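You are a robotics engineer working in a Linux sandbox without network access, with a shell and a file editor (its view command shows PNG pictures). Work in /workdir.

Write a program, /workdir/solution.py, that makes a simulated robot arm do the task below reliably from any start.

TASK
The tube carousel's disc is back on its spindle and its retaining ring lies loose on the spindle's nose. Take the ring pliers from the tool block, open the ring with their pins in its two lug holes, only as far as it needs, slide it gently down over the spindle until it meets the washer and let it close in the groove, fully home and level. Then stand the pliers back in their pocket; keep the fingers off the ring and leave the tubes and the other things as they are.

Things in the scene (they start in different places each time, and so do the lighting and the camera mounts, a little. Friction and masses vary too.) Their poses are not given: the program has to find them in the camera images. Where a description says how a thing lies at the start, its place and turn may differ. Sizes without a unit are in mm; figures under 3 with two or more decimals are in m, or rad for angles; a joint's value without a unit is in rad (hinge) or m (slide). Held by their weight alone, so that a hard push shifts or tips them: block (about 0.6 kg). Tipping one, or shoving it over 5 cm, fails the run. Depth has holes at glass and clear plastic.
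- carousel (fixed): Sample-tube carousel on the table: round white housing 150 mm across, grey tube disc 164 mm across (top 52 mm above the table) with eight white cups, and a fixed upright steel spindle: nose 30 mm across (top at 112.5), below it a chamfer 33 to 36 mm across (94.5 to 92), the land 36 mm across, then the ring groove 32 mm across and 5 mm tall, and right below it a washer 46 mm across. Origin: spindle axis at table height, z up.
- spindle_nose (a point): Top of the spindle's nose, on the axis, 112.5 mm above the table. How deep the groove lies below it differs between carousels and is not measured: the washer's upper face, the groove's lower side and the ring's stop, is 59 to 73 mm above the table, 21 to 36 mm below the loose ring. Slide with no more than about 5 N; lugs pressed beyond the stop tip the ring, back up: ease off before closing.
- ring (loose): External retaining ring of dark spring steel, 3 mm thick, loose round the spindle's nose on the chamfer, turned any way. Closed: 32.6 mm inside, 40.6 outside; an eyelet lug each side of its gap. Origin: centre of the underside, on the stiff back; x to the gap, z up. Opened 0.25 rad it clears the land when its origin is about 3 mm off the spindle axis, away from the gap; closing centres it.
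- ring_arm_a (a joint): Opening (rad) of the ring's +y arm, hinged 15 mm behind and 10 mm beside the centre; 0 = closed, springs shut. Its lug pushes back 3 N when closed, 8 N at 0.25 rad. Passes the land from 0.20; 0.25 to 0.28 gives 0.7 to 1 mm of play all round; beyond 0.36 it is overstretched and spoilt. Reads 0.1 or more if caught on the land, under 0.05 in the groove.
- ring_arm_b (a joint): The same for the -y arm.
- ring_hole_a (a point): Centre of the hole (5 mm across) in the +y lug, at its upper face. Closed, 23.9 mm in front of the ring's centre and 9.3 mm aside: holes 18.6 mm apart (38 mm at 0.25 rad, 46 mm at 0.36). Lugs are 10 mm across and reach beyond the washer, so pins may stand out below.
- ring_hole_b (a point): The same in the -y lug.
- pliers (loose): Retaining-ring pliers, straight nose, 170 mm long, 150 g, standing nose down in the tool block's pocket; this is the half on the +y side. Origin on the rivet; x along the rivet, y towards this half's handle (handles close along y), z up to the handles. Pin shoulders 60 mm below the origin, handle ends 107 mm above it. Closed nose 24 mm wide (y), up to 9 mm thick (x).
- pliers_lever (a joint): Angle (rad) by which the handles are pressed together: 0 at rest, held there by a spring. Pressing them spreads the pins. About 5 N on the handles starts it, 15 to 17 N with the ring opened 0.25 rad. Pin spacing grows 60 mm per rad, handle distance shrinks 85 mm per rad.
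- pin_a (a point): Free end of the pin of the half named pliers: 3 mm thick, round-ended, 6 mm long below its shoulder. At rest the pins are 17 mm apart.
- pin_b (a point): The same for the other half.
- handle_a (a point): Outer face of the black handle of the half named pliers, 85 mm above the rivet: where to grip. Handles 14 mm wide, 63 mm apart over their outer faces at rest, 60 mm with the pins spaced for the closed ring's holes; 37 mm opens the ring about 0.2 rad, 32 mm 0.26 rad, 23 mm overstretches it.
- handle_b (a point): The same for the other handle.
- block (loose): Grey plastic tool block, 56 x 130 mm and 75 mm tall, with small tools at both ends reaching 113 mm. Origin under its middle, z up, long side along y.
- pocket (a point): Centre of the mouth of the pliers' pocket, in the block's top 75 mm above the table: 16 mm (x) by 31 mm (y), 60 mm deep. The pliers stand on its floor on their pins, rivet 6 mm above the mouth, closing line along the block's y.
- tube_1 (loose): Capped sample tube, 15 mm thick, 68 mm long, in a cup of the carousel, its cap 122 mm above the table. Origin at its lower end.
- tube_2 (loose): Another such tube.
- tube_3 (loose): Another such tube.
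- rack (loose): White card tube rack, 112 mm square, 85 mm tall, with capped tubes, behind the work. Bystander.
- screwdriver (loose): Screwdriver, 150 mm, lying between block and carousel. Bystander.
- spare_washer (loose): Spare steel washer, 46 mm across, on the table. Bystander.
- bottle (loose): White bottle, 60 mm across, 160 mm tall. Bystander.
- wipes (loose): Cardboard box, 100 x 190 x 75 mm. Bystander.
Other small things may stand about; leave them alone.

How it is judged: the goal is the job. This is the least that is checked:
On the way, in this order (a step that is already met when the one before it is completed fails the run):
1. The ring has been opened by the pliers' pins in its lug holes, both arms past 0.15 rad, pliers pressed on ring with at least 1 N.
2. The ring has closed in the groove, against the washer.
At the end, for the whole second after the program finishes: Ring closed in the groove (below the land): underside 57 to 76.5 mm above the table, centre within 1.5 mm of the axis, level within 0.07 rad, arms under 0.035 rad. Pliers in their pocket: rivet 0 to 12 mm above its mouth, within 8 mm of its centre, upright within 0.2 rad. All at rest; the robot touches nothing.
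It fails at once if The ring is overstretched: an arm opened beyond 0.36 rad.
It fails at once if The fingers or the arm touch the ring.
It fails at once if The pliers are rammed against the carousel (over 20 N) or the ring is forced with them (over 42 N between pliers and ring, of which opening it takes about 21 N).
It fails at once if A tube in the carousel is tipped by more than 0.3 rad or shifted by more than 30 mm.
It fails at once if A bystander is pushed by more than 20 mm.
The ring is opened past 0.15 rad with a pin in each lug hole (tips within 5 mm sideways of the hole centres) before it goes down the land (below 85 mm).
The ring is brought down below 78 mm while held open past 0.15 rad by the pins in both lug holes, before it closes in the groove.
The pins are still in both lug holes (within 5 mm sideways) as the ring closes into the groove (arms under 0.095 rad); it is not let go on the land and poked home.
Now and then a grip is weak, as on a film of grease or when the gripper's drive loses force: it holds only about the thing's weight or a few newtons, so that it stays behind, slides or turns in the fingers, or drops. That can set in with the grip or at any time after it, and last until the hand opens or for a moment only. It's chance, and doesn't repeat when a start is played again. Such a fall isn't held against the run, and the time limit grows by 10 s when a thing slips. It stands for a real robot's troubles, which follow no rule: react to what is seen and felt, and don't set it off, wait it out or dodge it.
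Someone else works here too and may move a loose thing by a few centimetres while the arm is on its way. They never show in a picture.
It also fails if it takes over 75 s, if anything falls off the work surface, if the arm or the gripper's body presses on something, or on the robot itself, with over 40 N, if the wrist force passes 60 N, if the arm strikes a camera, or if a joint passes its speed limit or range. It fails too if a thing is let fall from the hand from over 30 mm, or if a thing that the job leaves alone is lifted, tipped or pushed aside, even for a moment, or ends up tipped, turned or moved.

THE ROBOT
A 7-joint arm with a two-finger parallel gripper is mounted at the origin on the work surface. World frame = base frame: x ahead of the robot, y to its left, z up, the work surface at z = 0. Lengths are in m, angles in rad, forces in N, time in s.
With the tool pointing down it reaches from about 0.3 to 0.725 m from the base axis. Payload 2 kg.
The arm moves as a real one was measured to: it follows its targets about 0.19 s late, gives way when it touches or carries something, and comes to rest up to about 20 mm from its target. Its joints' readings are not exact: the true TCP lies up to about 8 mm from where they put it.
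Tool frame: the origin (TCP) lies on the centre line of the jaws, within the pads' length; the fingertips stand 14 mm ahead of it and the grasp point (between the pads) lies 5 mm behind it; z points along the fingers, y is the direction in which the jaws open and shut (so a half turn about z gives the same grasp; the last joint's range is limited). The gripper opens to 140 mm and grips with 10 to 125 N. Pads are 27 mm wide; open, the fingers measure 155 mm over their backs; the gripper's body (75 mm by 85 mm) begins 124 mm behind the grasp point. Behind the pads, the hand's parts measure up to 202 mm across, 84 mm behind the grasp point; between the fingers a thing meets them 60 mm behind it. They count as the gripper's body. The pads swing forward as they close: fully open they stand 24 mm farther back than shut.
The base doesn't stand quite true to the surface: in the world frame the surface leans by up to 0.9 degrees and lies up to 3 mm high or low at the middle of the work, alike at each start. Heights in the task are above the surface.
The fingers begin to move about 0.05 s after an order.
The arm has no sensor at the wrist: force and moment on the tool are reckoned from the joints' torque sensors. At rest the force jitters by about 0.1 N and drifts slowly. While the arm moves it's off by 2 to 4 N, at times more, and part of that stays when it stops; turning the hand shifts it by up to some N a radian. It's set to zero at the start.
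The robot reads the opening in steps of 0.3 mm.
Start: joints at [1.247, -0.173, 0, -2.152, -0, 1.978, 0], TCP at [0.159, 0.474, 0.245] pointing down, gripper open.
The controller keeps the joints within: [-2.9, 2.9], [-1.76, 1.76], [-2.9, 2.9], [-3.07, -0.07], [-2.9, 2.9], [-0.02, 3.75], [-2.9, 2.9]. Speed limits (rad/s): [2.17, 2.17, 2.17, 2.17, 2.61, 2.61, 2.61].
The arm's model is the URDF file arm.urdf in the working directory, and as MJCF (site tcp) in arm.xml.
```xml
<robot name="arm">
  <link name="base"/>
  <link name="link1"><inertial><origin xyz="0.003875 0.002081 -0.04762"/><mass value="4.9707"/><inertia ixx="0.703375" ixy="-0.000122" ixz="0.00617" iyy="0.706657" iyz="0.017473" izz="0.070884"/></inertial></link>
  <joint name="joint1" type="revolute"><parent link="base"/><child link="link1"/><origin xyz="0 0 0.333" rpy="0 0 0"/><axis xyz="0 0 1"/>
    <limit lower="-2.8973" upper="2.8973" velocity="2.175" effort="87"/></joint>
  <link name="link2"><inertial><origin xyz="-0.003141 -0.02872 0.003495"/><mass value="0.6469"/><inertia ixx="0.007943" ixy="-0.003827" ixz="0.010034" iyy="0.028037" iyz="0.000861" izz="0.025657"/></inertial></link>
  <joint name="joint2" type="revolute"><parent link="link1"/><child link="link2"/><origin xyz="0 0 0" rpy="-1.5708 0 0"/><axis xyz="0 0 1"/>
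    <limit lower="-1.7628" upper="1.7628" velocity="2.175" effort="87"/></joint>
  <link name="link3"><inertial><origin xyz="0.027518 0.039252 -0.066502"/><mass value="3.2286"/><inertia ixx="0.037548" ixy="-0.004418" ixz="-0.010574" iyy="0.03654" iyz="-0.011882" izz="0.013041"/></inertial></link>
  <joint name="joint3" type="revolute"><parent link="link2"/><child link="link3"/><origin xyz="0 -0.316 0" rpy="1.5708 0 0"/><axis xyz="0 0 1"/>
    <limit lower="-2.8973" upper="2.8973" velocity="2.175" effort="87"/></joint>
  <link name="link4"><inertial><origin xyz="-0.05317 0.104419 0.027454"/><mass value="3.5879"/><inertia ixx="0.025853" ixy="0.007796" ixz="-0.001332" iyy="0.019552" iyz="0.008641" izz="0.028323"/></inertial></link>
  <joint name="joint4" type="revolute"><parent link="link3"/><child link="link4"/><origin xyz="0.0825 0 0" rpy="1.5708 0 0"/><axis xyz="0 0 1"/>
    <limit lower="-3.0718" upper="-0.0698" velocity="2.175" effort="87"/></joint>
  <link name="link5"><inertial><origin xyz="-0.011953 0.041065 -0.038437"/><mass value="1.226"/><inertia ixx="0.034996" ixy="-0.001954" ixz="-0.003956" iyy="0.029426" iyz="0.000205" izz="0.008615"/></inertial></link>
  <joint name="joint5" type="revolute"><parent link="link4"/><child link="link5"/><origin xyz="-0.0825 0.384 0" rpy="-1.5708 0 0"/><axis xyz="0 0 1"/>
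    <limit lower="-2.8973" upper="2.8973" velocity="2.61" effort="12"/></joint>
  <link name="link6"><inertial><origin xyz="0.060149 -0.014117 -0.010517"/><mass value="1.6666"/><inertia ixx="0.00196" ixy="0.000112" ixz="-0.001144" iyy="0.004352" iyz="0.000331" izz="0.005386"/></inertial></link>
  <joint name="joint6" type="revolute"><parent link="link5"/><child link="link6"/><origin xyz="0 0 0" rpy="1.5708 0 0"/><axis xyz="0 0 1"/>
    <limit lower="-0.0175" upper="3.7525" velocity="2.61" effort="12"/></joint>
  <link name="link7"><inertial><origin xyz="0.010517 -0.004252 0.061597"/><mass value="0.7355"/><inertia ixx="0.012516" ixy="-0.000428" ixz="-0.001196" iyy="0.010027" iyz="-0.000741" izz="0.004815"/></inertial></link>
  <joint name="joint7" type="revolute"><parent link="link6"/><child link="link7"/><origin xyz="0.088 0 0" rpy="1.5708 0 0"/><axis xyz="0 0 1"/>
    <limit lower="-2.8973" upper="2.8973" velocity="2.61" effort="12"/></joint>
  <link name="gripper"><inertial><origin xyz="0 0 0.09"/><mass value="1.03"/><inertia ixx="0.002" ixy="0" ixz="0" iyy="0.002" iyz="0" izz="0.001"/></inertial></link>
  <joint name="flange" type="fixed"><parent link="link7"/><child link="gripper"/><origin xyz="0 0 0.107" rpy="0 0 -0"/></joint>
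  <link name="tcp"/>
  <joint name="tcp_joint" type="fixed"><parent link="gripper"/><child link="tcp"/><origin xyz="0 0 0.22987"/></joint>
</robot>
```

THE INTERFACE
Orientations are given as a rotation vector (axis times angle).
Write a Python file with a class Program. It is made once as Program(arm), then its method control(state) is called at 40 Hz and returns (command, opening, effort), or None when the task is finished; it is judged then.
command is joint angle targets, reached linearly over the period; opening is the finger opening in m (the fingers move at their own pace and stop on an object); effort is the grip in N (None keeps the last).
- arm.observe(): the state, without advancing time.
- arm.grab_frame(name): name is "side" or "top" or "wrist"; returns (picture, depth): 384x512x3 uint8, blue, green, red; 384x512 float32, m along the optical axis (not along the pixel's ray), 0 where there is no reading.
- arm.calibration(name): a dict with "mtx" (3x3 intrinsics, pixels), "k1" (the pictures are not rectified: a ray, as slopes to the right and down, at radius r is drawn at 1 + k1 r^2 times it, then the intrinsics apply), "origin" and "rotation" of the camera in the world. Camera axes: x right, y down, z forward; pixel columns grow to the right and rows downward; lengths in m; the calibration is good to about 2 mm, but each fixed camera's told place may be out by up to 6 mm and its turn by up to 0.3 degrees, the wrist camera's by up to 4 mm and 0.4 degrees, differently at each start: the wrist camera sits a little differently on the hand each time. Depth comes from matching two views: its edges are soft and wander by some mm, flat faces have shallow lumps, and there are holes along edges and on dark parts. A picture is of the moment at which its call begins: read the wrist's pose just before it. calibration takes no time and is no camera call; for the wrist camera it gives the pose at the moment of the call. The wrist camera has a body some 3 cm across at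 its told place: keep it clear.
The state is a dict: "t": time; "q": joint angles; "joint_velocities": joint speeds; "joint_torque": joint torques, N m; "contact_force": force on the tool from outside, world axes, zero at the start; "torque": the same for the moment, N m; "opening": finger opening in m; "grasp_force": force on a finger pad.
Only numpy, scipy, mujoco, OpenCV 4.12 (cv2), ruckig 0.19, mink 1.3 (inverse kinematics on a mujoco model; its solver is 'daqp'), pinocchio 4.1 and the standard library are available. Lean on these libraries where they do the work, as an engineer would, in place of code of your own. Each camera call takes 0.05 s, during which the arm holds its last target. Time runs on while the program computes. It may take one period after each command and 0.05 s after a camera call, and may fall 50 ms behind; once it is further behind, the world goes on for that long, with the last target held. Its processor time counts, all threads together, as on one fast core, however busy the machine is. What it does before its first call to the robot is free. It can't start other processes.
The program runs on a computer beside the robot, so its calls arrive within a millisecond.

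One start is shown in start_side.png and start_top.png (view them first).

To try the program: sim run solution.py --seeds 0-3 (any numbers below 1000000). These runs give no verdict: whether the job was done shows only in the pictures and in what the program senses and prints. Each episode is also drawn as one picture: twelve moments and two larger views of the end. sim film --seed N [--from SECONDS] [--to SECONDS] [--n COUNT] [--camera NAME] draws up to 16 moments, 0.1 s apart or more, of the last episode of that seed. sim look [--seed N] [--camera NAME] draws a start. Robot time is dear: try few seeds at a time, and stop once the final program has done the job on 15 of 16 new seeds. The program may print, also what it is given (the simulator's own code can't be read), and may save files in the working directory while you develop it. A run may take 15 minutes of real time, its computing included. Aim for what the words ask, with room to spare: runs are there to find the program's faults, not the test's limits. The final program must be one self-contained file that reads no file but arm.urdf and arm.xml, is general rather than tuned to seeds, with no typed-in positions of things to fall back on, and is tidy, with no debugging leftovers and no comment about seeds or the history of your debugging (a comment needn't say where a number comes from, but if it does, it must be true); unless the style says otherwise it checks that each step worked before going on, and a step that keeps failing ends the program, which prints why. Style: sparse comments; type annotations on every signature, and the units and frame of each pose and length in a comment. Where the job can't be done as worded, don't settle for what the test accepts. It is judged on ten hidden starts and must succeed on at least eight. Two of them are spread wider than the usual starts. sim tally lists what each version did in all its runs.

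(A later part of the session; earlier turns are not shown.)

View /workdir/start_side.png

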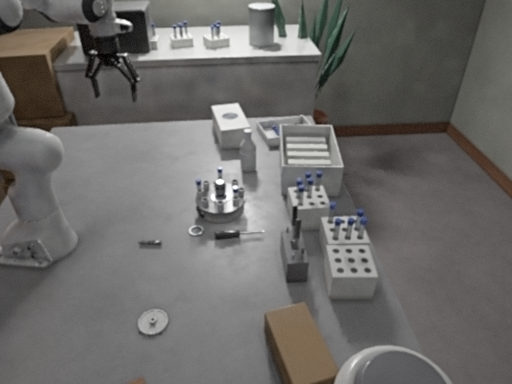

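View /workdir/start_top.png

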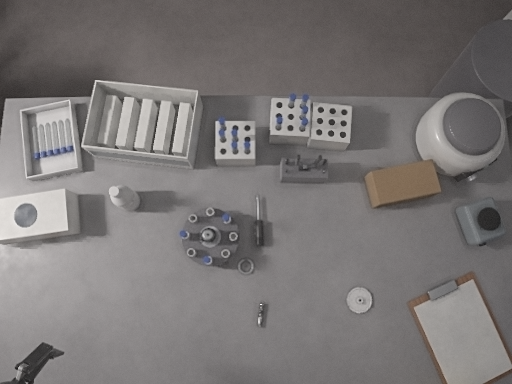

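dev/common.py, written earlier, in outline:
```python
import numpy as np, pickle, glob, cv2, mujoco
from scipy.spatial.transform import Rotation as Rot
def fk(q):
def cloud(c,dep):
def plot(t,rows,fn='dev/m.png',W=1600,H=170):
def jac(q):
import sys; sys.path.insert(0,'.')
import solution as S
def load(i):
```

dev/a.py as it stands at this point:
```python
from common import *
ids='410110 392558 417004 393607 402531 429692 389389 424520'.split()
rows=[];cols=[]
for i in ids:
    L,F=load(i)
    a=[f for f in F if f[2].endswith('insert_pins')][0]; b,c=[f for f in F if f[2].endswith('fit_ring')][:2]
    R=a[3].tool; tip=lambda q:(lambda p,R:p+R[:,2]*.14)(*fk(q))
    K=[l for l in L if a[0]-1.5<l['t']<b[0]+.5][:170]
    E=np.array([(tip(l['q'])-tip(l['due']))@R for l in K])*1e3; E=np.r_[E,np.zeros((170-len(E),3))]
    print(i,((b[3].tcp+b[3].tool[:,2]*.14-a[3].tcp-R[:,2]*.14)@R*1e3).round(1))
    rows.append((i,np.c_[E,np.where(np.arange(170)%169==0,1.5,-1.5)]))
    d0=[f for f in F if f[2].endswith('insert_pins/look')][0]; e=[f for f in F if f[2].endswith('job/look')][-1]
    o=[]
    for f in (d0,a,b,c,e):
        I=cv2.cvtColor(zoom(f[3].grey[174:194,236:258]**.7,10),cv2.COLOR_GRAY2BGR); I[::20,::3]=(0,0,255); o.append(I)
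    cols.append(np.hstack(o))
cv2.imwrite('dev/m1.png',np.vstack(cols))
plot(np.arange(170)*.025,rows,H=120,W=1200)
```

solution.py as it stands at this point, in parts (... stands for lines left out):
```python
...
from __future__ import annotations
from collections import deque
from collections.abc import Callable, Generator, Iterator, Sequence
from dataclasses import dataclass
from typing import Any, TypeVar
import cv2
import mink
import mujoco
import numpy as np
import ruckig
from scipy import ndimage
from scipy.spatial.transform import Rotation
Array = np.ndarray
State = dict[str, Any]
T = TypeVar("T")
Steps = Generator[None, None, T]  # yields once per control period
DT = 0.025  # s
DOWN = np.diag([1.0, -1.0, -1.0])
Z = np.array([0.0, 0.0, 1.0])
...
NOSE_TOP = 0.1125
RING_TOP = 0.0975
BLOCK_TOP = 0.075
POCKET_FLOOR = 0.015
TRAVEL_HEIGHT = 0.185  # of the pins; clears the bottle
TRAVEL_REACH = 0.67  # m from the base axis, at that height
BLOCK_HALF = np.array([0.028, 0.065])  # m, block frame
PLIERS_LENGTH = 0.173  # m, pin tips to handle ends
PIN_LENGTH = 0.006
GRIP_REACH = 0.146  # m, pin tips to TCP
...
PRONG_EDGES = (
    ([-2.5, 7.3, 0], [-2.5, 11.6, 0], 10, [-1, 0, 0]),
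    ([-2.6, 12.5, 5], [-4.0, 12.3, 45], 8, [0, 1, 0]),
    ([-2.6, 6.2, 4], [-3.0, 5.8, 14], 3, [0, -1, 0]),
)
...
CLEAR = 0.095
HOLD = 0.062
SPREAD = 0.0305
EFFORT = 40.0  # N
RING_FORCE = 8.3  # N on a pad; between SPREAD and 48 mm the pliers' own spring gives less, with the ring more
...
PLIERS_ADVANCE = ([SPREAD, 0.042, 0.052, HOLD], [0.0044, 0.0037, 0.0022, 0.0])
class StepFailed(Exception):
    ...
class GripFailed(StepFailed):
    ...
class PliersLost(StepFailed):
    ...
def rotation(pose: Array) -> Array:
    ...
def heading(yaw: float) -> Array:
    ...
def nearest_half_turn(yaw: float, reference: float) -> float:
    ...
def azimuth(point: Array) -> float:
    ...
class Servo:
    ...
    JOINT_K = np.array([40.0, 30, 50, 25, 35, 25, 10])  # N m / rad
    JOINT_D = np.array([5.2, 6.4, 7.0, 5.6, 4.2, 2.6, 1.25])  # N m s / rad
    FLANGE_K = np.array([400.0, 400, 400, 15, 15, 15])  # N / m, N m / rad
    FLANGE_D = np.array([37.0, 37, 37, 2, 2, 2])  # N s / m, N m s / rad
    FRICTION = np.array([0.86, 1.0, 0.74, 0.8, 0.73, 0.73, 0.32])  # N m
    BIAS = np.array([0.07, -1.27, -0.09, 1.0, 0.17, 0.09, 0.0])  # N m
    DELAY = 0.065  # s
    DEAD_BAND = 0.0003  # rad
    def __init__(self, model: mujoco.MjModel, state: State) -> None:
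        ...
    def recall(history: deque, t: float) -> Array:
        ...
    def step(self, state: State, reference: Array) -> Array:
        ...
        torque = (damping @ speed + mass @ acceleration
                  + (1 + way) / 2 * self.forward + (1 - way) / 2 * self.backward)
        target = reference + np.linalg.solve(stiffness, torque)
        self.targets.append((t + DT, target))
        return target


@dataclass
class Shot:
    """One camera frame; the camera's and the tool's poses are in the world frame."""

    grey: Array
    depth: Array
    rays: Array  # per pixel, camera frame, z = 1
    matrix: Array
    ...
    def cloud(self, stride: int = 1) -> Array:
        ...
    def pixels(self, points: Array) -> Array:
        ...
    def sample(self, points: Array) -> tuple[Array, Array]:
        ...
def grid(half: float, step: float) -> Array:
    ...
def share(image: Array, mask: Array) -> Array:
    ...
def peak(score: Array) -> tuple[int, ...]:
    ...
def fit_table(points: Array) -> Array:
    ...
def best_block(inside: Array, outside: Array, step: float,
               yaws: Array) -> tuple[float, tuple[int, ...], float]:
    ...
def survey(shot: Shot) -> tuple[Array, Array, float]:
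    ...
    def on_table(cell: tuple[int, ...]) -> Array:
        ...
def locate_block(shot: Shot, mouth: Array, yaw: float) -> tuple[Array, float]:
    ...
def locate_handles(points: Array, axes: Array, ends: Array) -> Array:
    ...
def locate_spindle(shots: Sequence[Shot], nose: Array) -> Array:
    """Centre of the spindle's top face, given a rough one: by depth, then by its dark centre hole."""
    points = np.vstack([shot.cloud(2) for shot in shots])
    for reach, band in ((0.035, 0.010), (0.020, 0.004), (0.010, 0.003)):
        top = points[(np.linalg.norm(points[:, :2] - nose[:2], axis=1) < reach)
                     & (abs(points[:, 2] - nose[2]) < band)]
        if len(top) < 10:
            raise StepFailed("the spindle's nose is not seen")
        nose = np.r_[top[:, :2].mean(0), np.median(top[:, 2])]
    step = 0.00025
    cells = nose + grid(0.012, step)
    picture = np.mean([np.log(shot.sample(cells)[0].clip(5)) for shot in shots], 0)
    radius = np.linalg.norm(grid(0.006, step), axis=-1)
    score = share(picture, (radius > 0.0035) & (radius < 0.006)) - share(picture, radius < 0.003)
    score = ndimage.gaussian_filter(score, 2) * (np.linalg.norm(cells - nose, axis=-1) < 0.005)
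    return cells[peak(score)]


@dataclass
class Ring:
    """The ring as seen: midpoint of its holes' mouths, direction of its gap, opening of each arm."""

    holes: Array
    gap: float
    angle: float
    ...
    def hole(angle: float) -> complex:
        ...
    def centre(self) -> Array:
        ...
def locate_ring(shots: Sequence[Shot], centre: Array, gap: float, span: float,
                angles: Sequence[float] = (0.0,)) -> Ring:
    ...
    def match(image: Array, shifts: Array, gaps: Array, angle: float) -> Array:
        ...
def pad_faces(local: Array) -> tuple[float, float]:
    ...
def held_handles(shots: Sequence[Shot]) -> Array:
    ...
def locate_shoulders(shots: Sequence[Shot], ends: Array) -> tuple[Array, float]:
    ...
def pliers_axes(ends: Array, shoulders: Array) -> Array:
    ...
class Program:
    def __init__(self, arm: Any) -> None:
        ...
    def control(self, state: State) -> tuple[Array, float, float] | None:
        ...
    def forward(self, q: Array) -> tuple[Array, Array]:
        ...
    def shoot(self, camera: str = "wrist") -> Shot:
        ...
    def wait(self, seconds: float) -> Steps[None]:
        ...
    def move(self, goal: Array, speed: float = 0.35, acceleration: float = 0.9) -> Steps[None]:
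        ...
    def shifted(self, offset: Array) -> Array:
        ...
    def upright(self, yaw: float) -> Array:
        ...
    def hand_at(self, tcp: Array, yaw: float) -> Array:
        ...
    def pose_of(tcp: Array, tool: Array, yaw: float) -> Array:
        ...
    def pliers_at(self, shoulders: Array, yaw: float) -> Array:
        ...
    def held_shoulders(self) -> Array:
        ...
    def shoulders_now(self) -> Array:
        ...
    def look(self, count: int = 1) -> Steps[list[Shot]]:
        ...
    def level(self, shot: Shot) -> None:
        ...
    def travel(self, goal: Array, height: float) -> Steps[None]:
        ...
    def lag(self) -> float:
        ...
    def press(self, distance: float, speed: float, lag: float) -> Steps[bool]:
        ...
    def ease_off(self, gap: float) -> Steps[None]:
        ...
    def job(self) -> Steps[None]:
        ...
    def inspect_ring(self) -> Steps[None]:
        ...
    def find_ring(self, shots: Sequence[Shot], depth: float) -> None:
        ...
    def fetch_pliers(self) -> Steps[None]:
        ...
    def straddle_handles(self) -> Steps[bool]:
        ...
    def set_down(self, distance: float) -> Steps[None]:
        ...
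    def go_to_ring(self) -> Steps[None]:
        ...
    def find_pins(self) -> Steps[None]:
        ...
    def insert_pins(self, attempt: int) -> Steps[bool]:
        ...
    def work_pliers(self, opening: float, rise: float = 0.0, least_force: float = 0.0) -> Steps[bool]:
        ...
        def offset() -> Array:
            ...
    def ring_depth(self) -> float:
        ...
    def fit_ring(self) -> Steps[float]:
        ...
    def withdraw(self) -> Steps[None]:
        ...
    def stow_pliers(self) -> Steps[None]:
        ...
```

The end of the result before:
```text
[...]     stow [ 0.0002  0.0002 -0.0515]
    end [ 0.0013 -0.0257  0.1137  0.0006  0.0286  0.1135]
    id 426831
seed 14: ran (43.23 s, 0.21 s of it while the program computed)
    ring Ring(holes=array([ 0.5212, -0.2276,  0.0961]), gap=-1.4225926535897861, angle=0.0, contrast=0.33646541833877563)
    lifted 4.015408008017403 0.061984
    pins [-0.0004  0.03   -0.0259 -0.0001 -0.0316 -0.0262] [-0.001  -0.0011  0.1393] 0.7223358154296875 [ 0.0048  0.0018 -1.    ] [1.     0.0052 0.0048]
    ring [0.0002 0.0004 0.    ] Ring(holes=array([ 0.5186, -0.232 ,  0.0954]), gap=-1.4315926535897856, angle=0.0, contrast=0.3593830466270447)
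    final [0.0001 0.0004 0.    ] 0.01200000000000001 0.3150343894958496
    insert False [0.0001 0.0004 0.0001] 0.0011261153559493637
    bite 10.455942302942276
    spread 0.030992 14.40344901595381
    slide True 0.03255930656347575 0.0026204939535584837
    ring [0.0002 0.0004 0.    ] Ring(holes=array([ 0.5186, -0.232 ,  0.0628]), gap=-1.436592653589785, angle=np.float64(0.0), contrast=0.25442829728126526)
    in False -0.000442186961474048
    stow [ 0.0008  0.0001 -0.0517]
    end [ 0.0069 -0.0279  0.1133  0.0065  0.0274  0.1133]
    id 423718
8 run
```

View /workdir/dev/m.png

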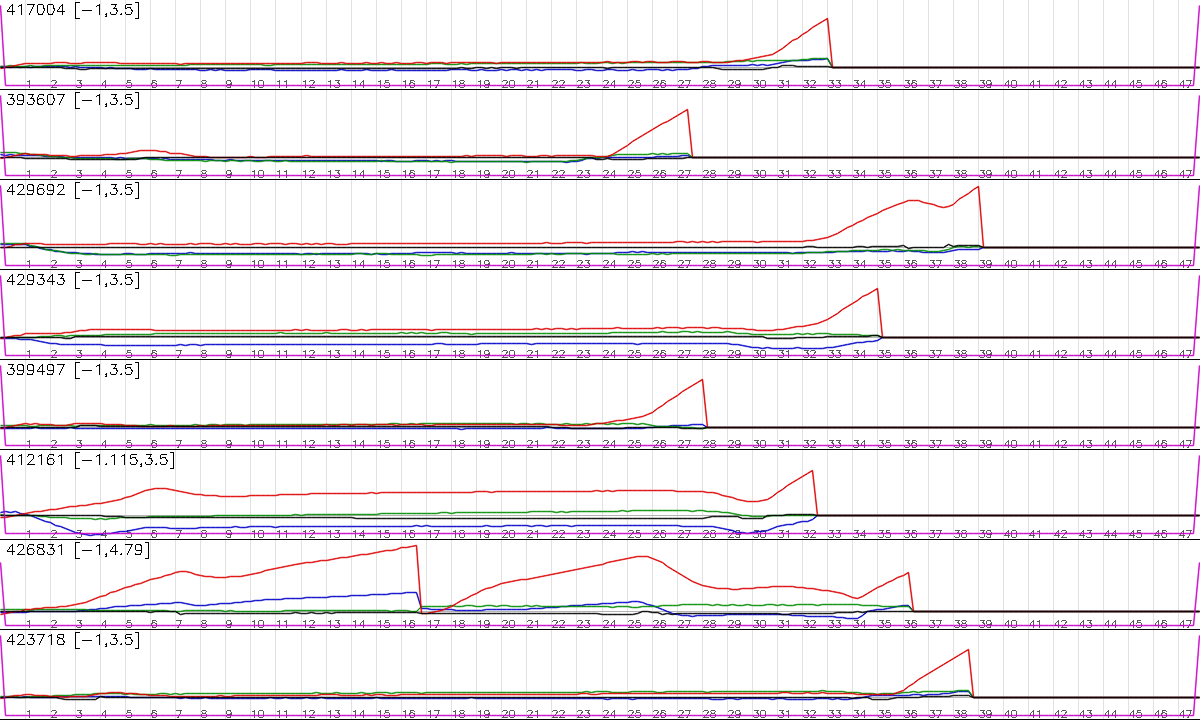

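```bash
cd /workdir; sed -i "s/^ids=.*/ids='426831 412161 417004 393607 423718 429692'.split()/" dev/a.py; cat > dev/b.py <<'E'
from common import *
def lines(I,n,sp):
    I=cv2.cvtColor(I,cv2.COLOR_GRAY2BGR); h=I.shape[0]//2
    for k in range(-n,n+1): 
        u=int(h+k*sp); I[u,::4]=(0,0,255) if k==0 else (0,200,0); I[::4,u]=(0,0,255) if k==0 else (0,200,0)
    return I
def ringdraw(I,a,sh,sgn,k):
    h=I.shape[0]//2
    for sd in (1,-1):
        for c,r,t in ((0,20.3,np.linspace(.6,2.55,20)),(23.9+9.3j,5,np.linspace(0,6.28,14))):
            z=c+r*np.exp(1j*t); z=(z-(-15+10j))*np.exp(1j*a)+(-15+10j)-sh
            for p in z: cv2.circle(I,(int(h+sd*p.imag*k),int(h+sgn*p.real*k)),1,(0,255,255),-1)
    for t in np.linspace(2.55,3.73,14):
        p=20.3*np.exp(1j*t)-sh; cv2.circle(I,(int(h+p.imag*k),int(h+sgn*p.real*k)),1,(0,255,255),-1)
o=[]
for i in sys.argv[1:]:
    L,F=load(i); sh=[f[3] for f in F if f[2].endswith('find_pins')][-1:]
    up=np.r_[-S.fit_table(sh[0].cloud(4))[:2],1]
    car,blk,by=S.survey(F[0][3]); nose=S.locate_spindle(sh,car+.1125*S.Z); ring=S.locate_ring(sh,nose-.015*up,0,np.pi)
    s=[f for f in F if f[2].endswith('fit_ring')][0][3]; yaw=np.arctan2(s.tool[1,0],s.tool[0,0]); R=Rot.from_euler('z',yaw).as_matrix()
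    G,B=s.sample(nose-.012*up+S.grid(.03,.000135)@R.T); I=lines(zoom(G.clip(1)**.7,1),3,74); ringdraw(I,.25,3,np.sign(np.cos(ring.gap-yaw)),7.4); cv2.putText(I,i,(5,15),0,.5,(255,255,255)); o.append(I)
while len(o)%4: o.append(o[0]*0)
cv2.imwrite('dev/m1.png',np.vstack([np.hstack(o[i:i+4]) for i in range(0,len(o),4)]))
E
python dev/b.py $(awk '/ id /{print $2}' dev/out.txt); cat > dev/c.py <<'E'
from common import *
rows=[]
for i in sys.argv[1:]:
    L,F=load(i); k=[n for n,l in enumerate(L) if l['tag'].endswith('insert_pins/press')][0]; K=L[k-20:k+260]
    g=lambda k:np.array([l[k] for l in K]); R=fk(K[0]['q'])[1]*[1,-1,-1]; tip=lambda q:(lambda p,R:p+R[:,2]*.14)(*fk(q))
    rows+=[('tip e',np.array([(tip(l['q'])-tip(l['due']))@R*1e3 for l in K])),('q e',(g('q')-g('due'))*1e3),('fw',g('fw')-S.Servo.BIAS-S.Servo.FRICTION),('bw',g('bw')-S.Servo.BIAS+S.Servo.FRICTION)]
plot(np.arange(280)*.025,rows,H=150,W=1400)
E
python dev/c.py 426831 412161
```

View /workdir/dev/m1.png

View /workdir/dev/m.png

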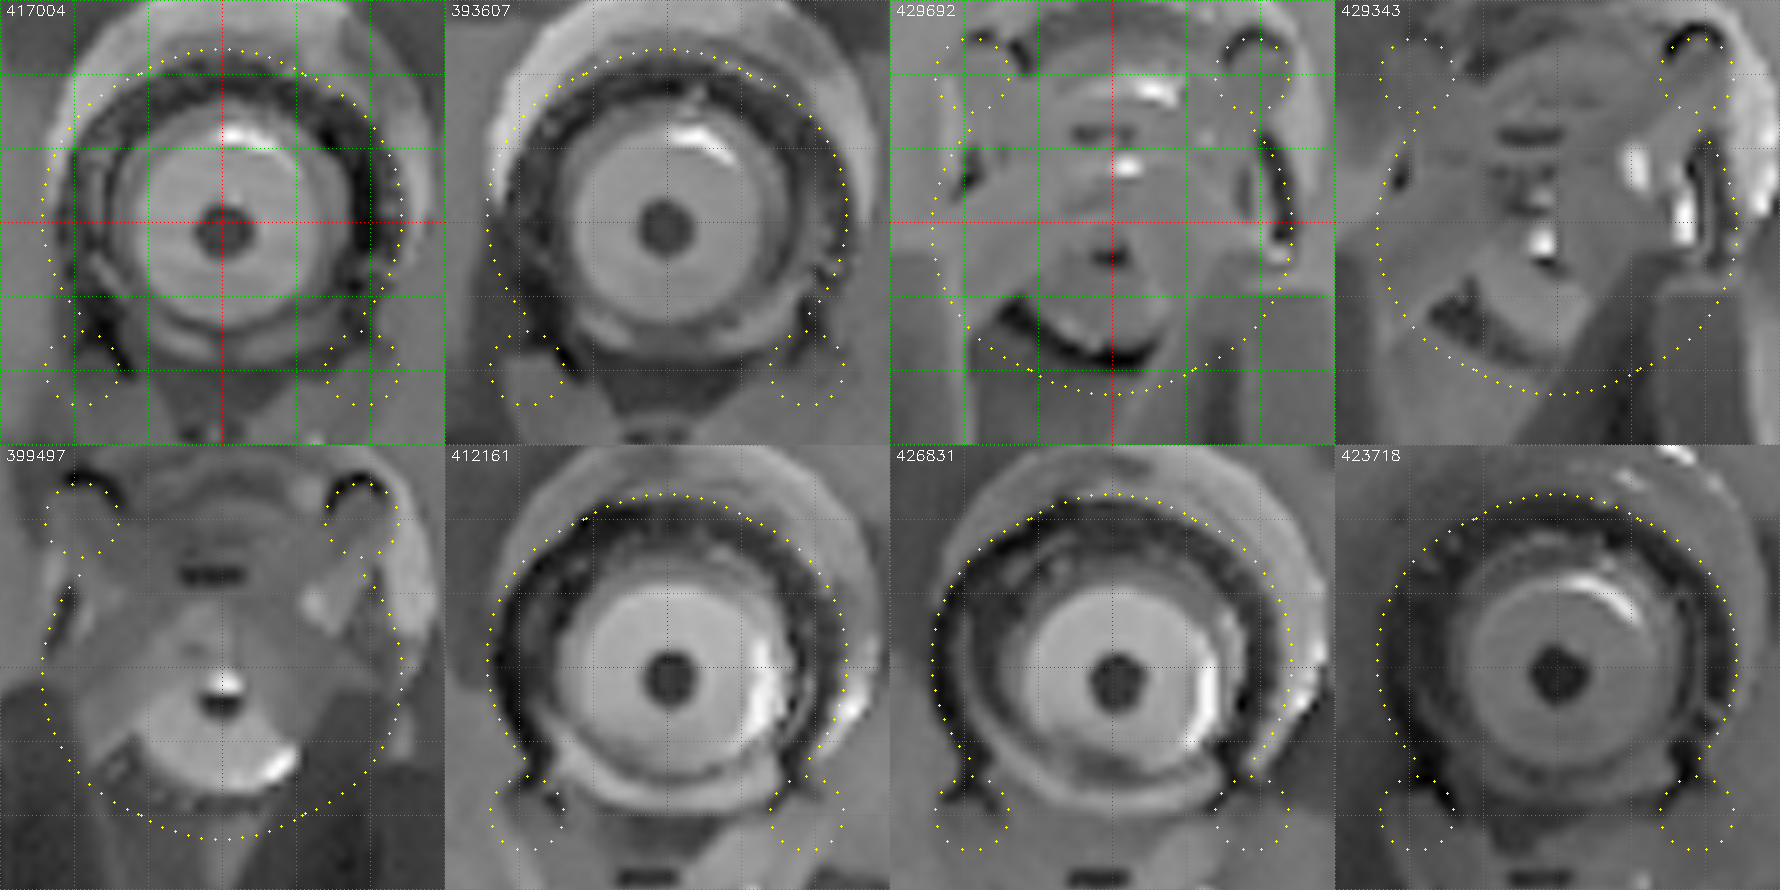

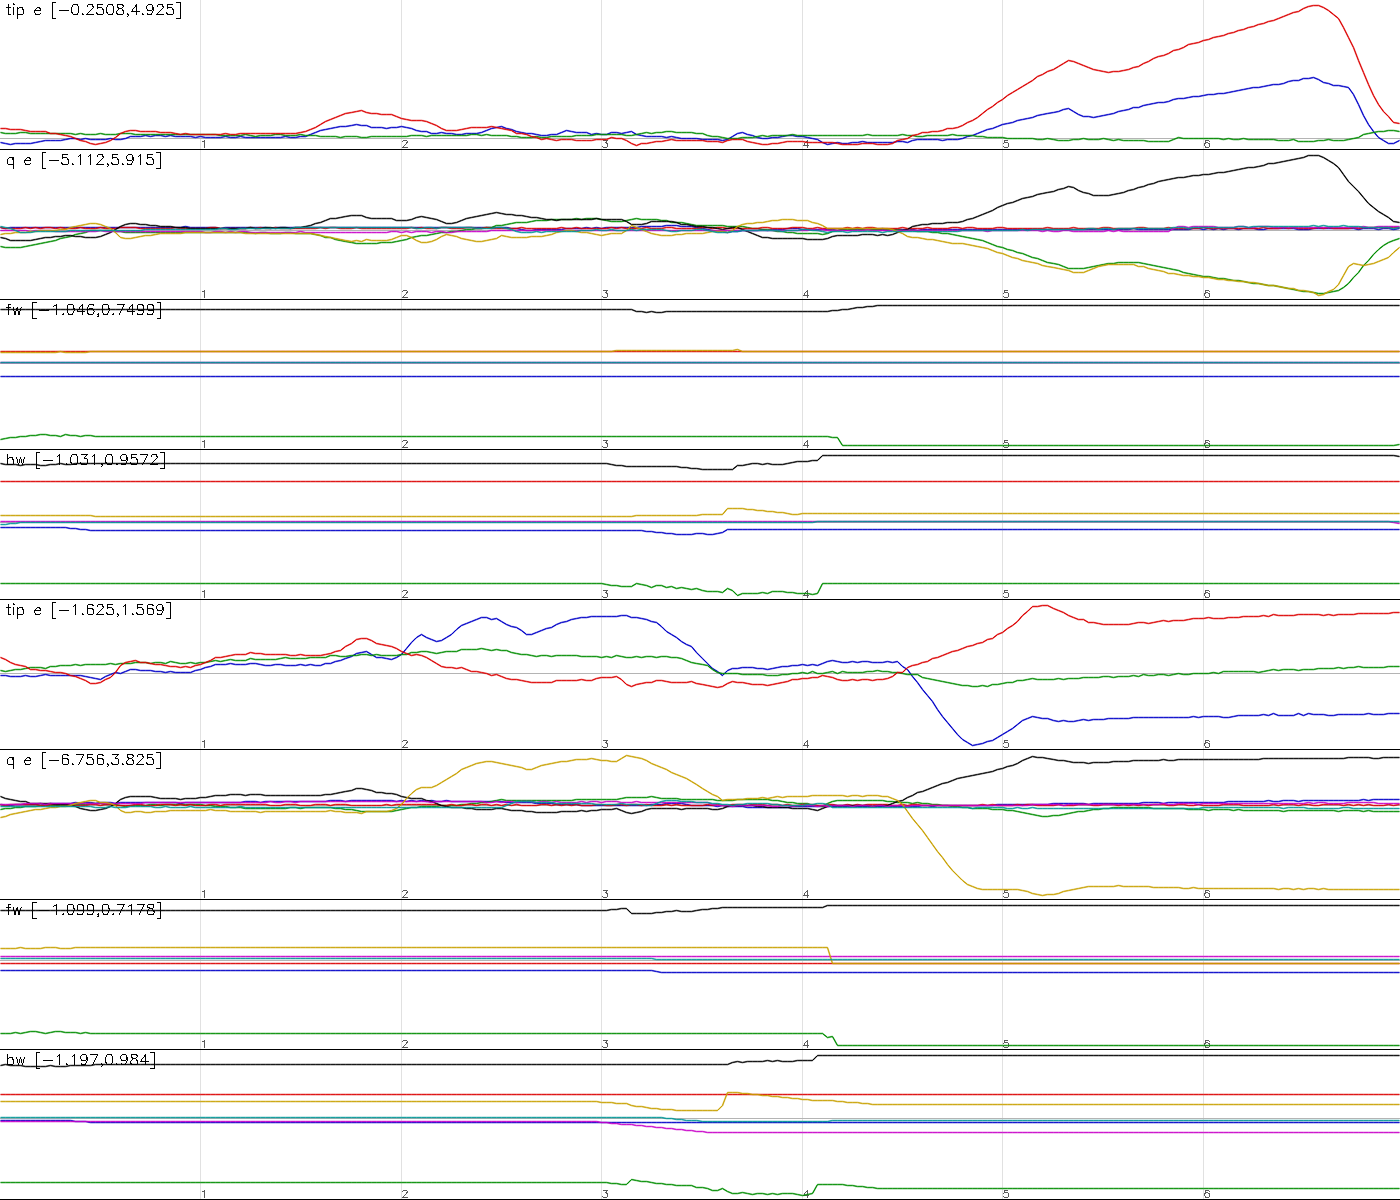

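```bash
cd /workdir; python - <<'E'
s=open('solution.py').read()
a=s.index('''    step = 0.00025
    cells = nose + grid(0.012''')
b=s.index('@dataclass\nclass Ring')
s=s[:a]+'''    return locate_centre_hole(shots, nose, 0.005)


def locate_centre_hole(shots: Sequence[Shot], nose: Array, reach: float) -> Array:
    """The dark hole in the spindle's top face, within reach (m) of the given point."""
    step = 0.0002
    offsets = grid(reach + 0.006, step)
    picture = np.mean([np.log(shot.sample(nose + offsets)[0].clip(5)) for shot in shots], 0)
    radius = np.linalg.norm(grid(0.005, step), axis=-1)
    score = share(picture, (radius > 0.0036) & (radius < 0.005)) - share(picture, radius < 0.0034)
    score = ndimage.gaussian_filter(score, 2) * (np.linalg.norm(offsets, axis=-1) < reach)
    return nose + offsets[peak(score)]


'''+s[b:]
open('solution.py','w').write(s)
E
cat > dev/a.py <<'E'
from common import *
for i in '426831 412161 417004 393607 423718 392558 402531 389389 429692 429343 399497 410110 424520'.split():
    L,F=load(i); n=[k for k,f in enumerate(F) if f[2].endswith('find_pins')][-1]; sh=[f[3] for f in F[n+1:n+3]]
    up=np.r_[-S.fit_table(sh[0].cloud(4))[:2],1]
    car,blk,by=S.survey(F[0][3]); nose=S.locate_spindle(sh,car+.1125*S.Z); ring=S.locate_ring(sh,nose-.015*up,0,np.pi)
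    fs=[f[3] for f in F if f[2].endswith('insert_pins/look')][:2]; r2=S.locate_ring(fs,ring.centre(),ring.gap,.14)
    s=[f for f in F if f[2].endswith('insert_pins')][0][3]; yaw=np.arctan2(s.tool[1,0],s.tool[0,0]); R=Rot.from_euler('z',yaw).as_matrix()
    d1=S.locate_centre_hole(fs,nose,.0025); d2=S.locate_centre_hole([s],nose,.0025); f=lambda v:((v@R)[:2]*1e3).round(1)
    print(i,np.sign(np.cos(ring.gap-yaw)),'ring1',f(ring.centre()+.015*up-nose),'ring2',f(r2.centre()+.015*up-nose),'holes2-1',f(r2.holes-ring.holes),'dot final',f(d1-nose),'dot ins',f(d2-nose))
E
python dev/a.py
```

```text
426831 1.0 ring1 [-0.2 -0. ] ring2 [-0.2  0.4] holes2-1 [-0.   0.5] dot final [-0.2  0.4] dot ins [-0.1  0.8]
412161 1.0 ring1 [-0.1 -0.3] ring2 [-0.4 -0. ] holes2-1 [-0.4  0.4] dot final [-0.4  0.3] dot ins [-0.5  0.9]
417004 1.0 ring1 [-0.1  0.4] ring2 [-0.6  0.8] holes2-1 [-0.5  0.6] dot final [-0.5  0.3] dot ins [-1.1  0.7]
393607 1.0 ring1 [-0.2  0.5] ring2 [-0.5  0.4] holes2-1 [-0.3 -0.1] dot final [-0.5 -0.2] dot ins [-1.3 -0.1]
423718 1.0 ring1 [-0.4  0.1] ring2 [-0.8  0.1] holes2-1 [-0.4  0.3] dot final [-0.4  0.3] dot ins [-0.9  0.6]
392558 1.0 ring1 [-0.3  0.1] ring2 [-0.8  0.3] holes2-1 [-0.5  0.1] dot final [-0.5  0.2] dot ins [-1.2  0.4]
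402531 1.0 ring1 [-0.3 -0. ] ring2 [-0.5  0.4] holes2-1 [-0.2  0.3] dot final [-0.4  0.1] dot ins [-0.9  0.8]
389389 1.0 ring1 [-0.6  0. ] ring2 [-1.2 -0.2] holes2-1 [-0.6 -0.1] dot final [-0.6  0. ] dot ins [-1.6  0. ]
429692 -1.0 ring1 [ 0.1 -0.2] ring2 [-1.   0.9] holes2-1 [-1.   0.6] dot final [-1.7 -1.7] dot ins [-0.8  1. ]
429343 -1.0 ring1 [-0.2  0.4] ring2 [-0.4  0.1] holes2-1 [-0.2 -0. ] dot final [-1.  -2.2] dot ins [0.7 1. ]
399497 -1.0 ring1 [-0.6  0.2] ring2 [-0.9  0.2] holes2-1 [-0.3  0.5] dot final [-2.3 -0.7] dot ins [-0.1  0.6]
410110 -1.0 ring1 [-0.2  0. ] ring2 [-0.6  0.1] holes2-1 [-0.4 -0. ] dot final [-2.2 -1. ] dot ins [-0.9  1.4]
424520 -1.0 ring1 [ 0.3 -0.3] ring2 [-0.9  0.6] holes2-1 [-1.2  0.4] dot final [-1.5 -1.9] dot ins [0.7 0.2]
```

```bash
cd /workdir; cat > dev/a.py <<'E'
from common import *
for i in '426831 412161 417004 393607 423718 392558 402531 389389 429692 429343 399497 410110 424520'.split():
    L,F=load(i); n=[k for k,f in enumerate(F) if f[2].endswith('find_pins')][-1]; sh=[f[3] for f in F[n+1:n+3]]
    up=np.r_[-S.fit_table(sh[0].cloud(4))[:2],1]
    P=F[0][3].cloud(); P=P[(P[:,0]>.22)&(P[:,0]<.82)&(abs(P[:,1])<.56)]; tn=np.r_[-S.fit_table(P[::7])[:2],1]
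    car,blk,by=S.survey(F[0][3]); nose=S.locate_spindle(sh,car+.1125*S.Z)
    R=Rot.from_euler('z',S.azimuth(nose)).as_matrix(); f=lambda v:((v@R)[:2]*1e3).round(1)
    s,s1,s2=[f for f in F if f[2].endswith('insert_pins')][0][3],*[f[3] for f in F if f[2].endswith('fit_ring')][::1][:1],[f[3] for f in F if f[2].endswith('fit_ring')][-1]
    d2=S.locate_centre_hole([s],nose,.0025); d3=S.locate_centre_hole([s2],d2,.0025)
    print(i,'top',(tn[:2]*1e3).round(1),'pred',f(up-tn),'meas',f((d2-nose)/(sh[0].tcp[2]-s.tcp[2])),f((d3-nose)/(sh[0].tcp[2]-s2.tcp[2])),'axis',((up-(d3-nose)/(sh[0].tcp[2]-s2.tcp[2]))[:2]*1e3).round(1),round(S.azimuth(nose),2))
E
python dev/a.py
```

```text
426831 top [-5.9 -7.2] pred [-1.5 13.3] meas [-4.3 16.8] [-4.8 18.5] axis [ -4.  -13.1] -0.25
412161 top [ -4.7 -10.7] pred [-8.5 23.1] meas [-6.3 21.2] [-6.9 23.1] axis [ -6.3 -10.3] -0.29
417004 top [-0.7 -3.4] pred [-8.7 19.5] meas [-5.3 27.5] [-5.4 28. ] axis [-7.8 -9.3] -0.51
393607 top [-0.9 -6.4] pred [-10.1  18.8] meas [-8.6 27.7] [-5.4 27. ] axis [ -4.2 -15.2] 0.16
423718 top [-2.4 -5.5] pred [-4.9 16.4] meas [-0.1 23.3] [-1.6 25.9] axis [ -9. -13.] -0.38
392558 top [ -1.  -11.9] pred [-11.7  23.1] meas [ 1.3 27.5] [-4.4 26.4] axis [ -8.9 -10.3] -0.63
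402531 top [-2.6 -7.2] pred [-9.3 17.5] meas [-9.7 24.1] [-5.9 22.1] axis [ -7.5 -10.1] -0.38
389389 top [-5.2 -6.2] pred [-8.5 20.5] meas [-13.   32.6] [-12.2  30.7] axis [ -5.5 -17. ] -0.38
429692 top [-2.1 -3.1] pred [-13.1  16.2] meas [ 5.1 28. ] [-6.2 35.6] axis [  1.2 -23.4] 0.5
429343 top [ -1.4 -11.2] pred [-11.2  22.8] meas [10.6 24.2] [-4.8 18. ] axis [-9.2 -9.3] 0.41
399497 top [ 1.  -6.1] pred [-9.1  7.1] meas [-10.3   7. ] [-5.   8.9] axis [-3.3 -7.2] -0.19
410110 top [-1.9 -8.5] pred [-9.3 22.4] meas [-10.   36.4] [-10.9  31.4] axis [  3.9 -15.5] 0.52
424520 top [-0.9 -6.8] pred [-8.8 11.6] meas [-1.2 15.7] [-4.3 15.4] axis [ -3.  -12.3] 0.51
```

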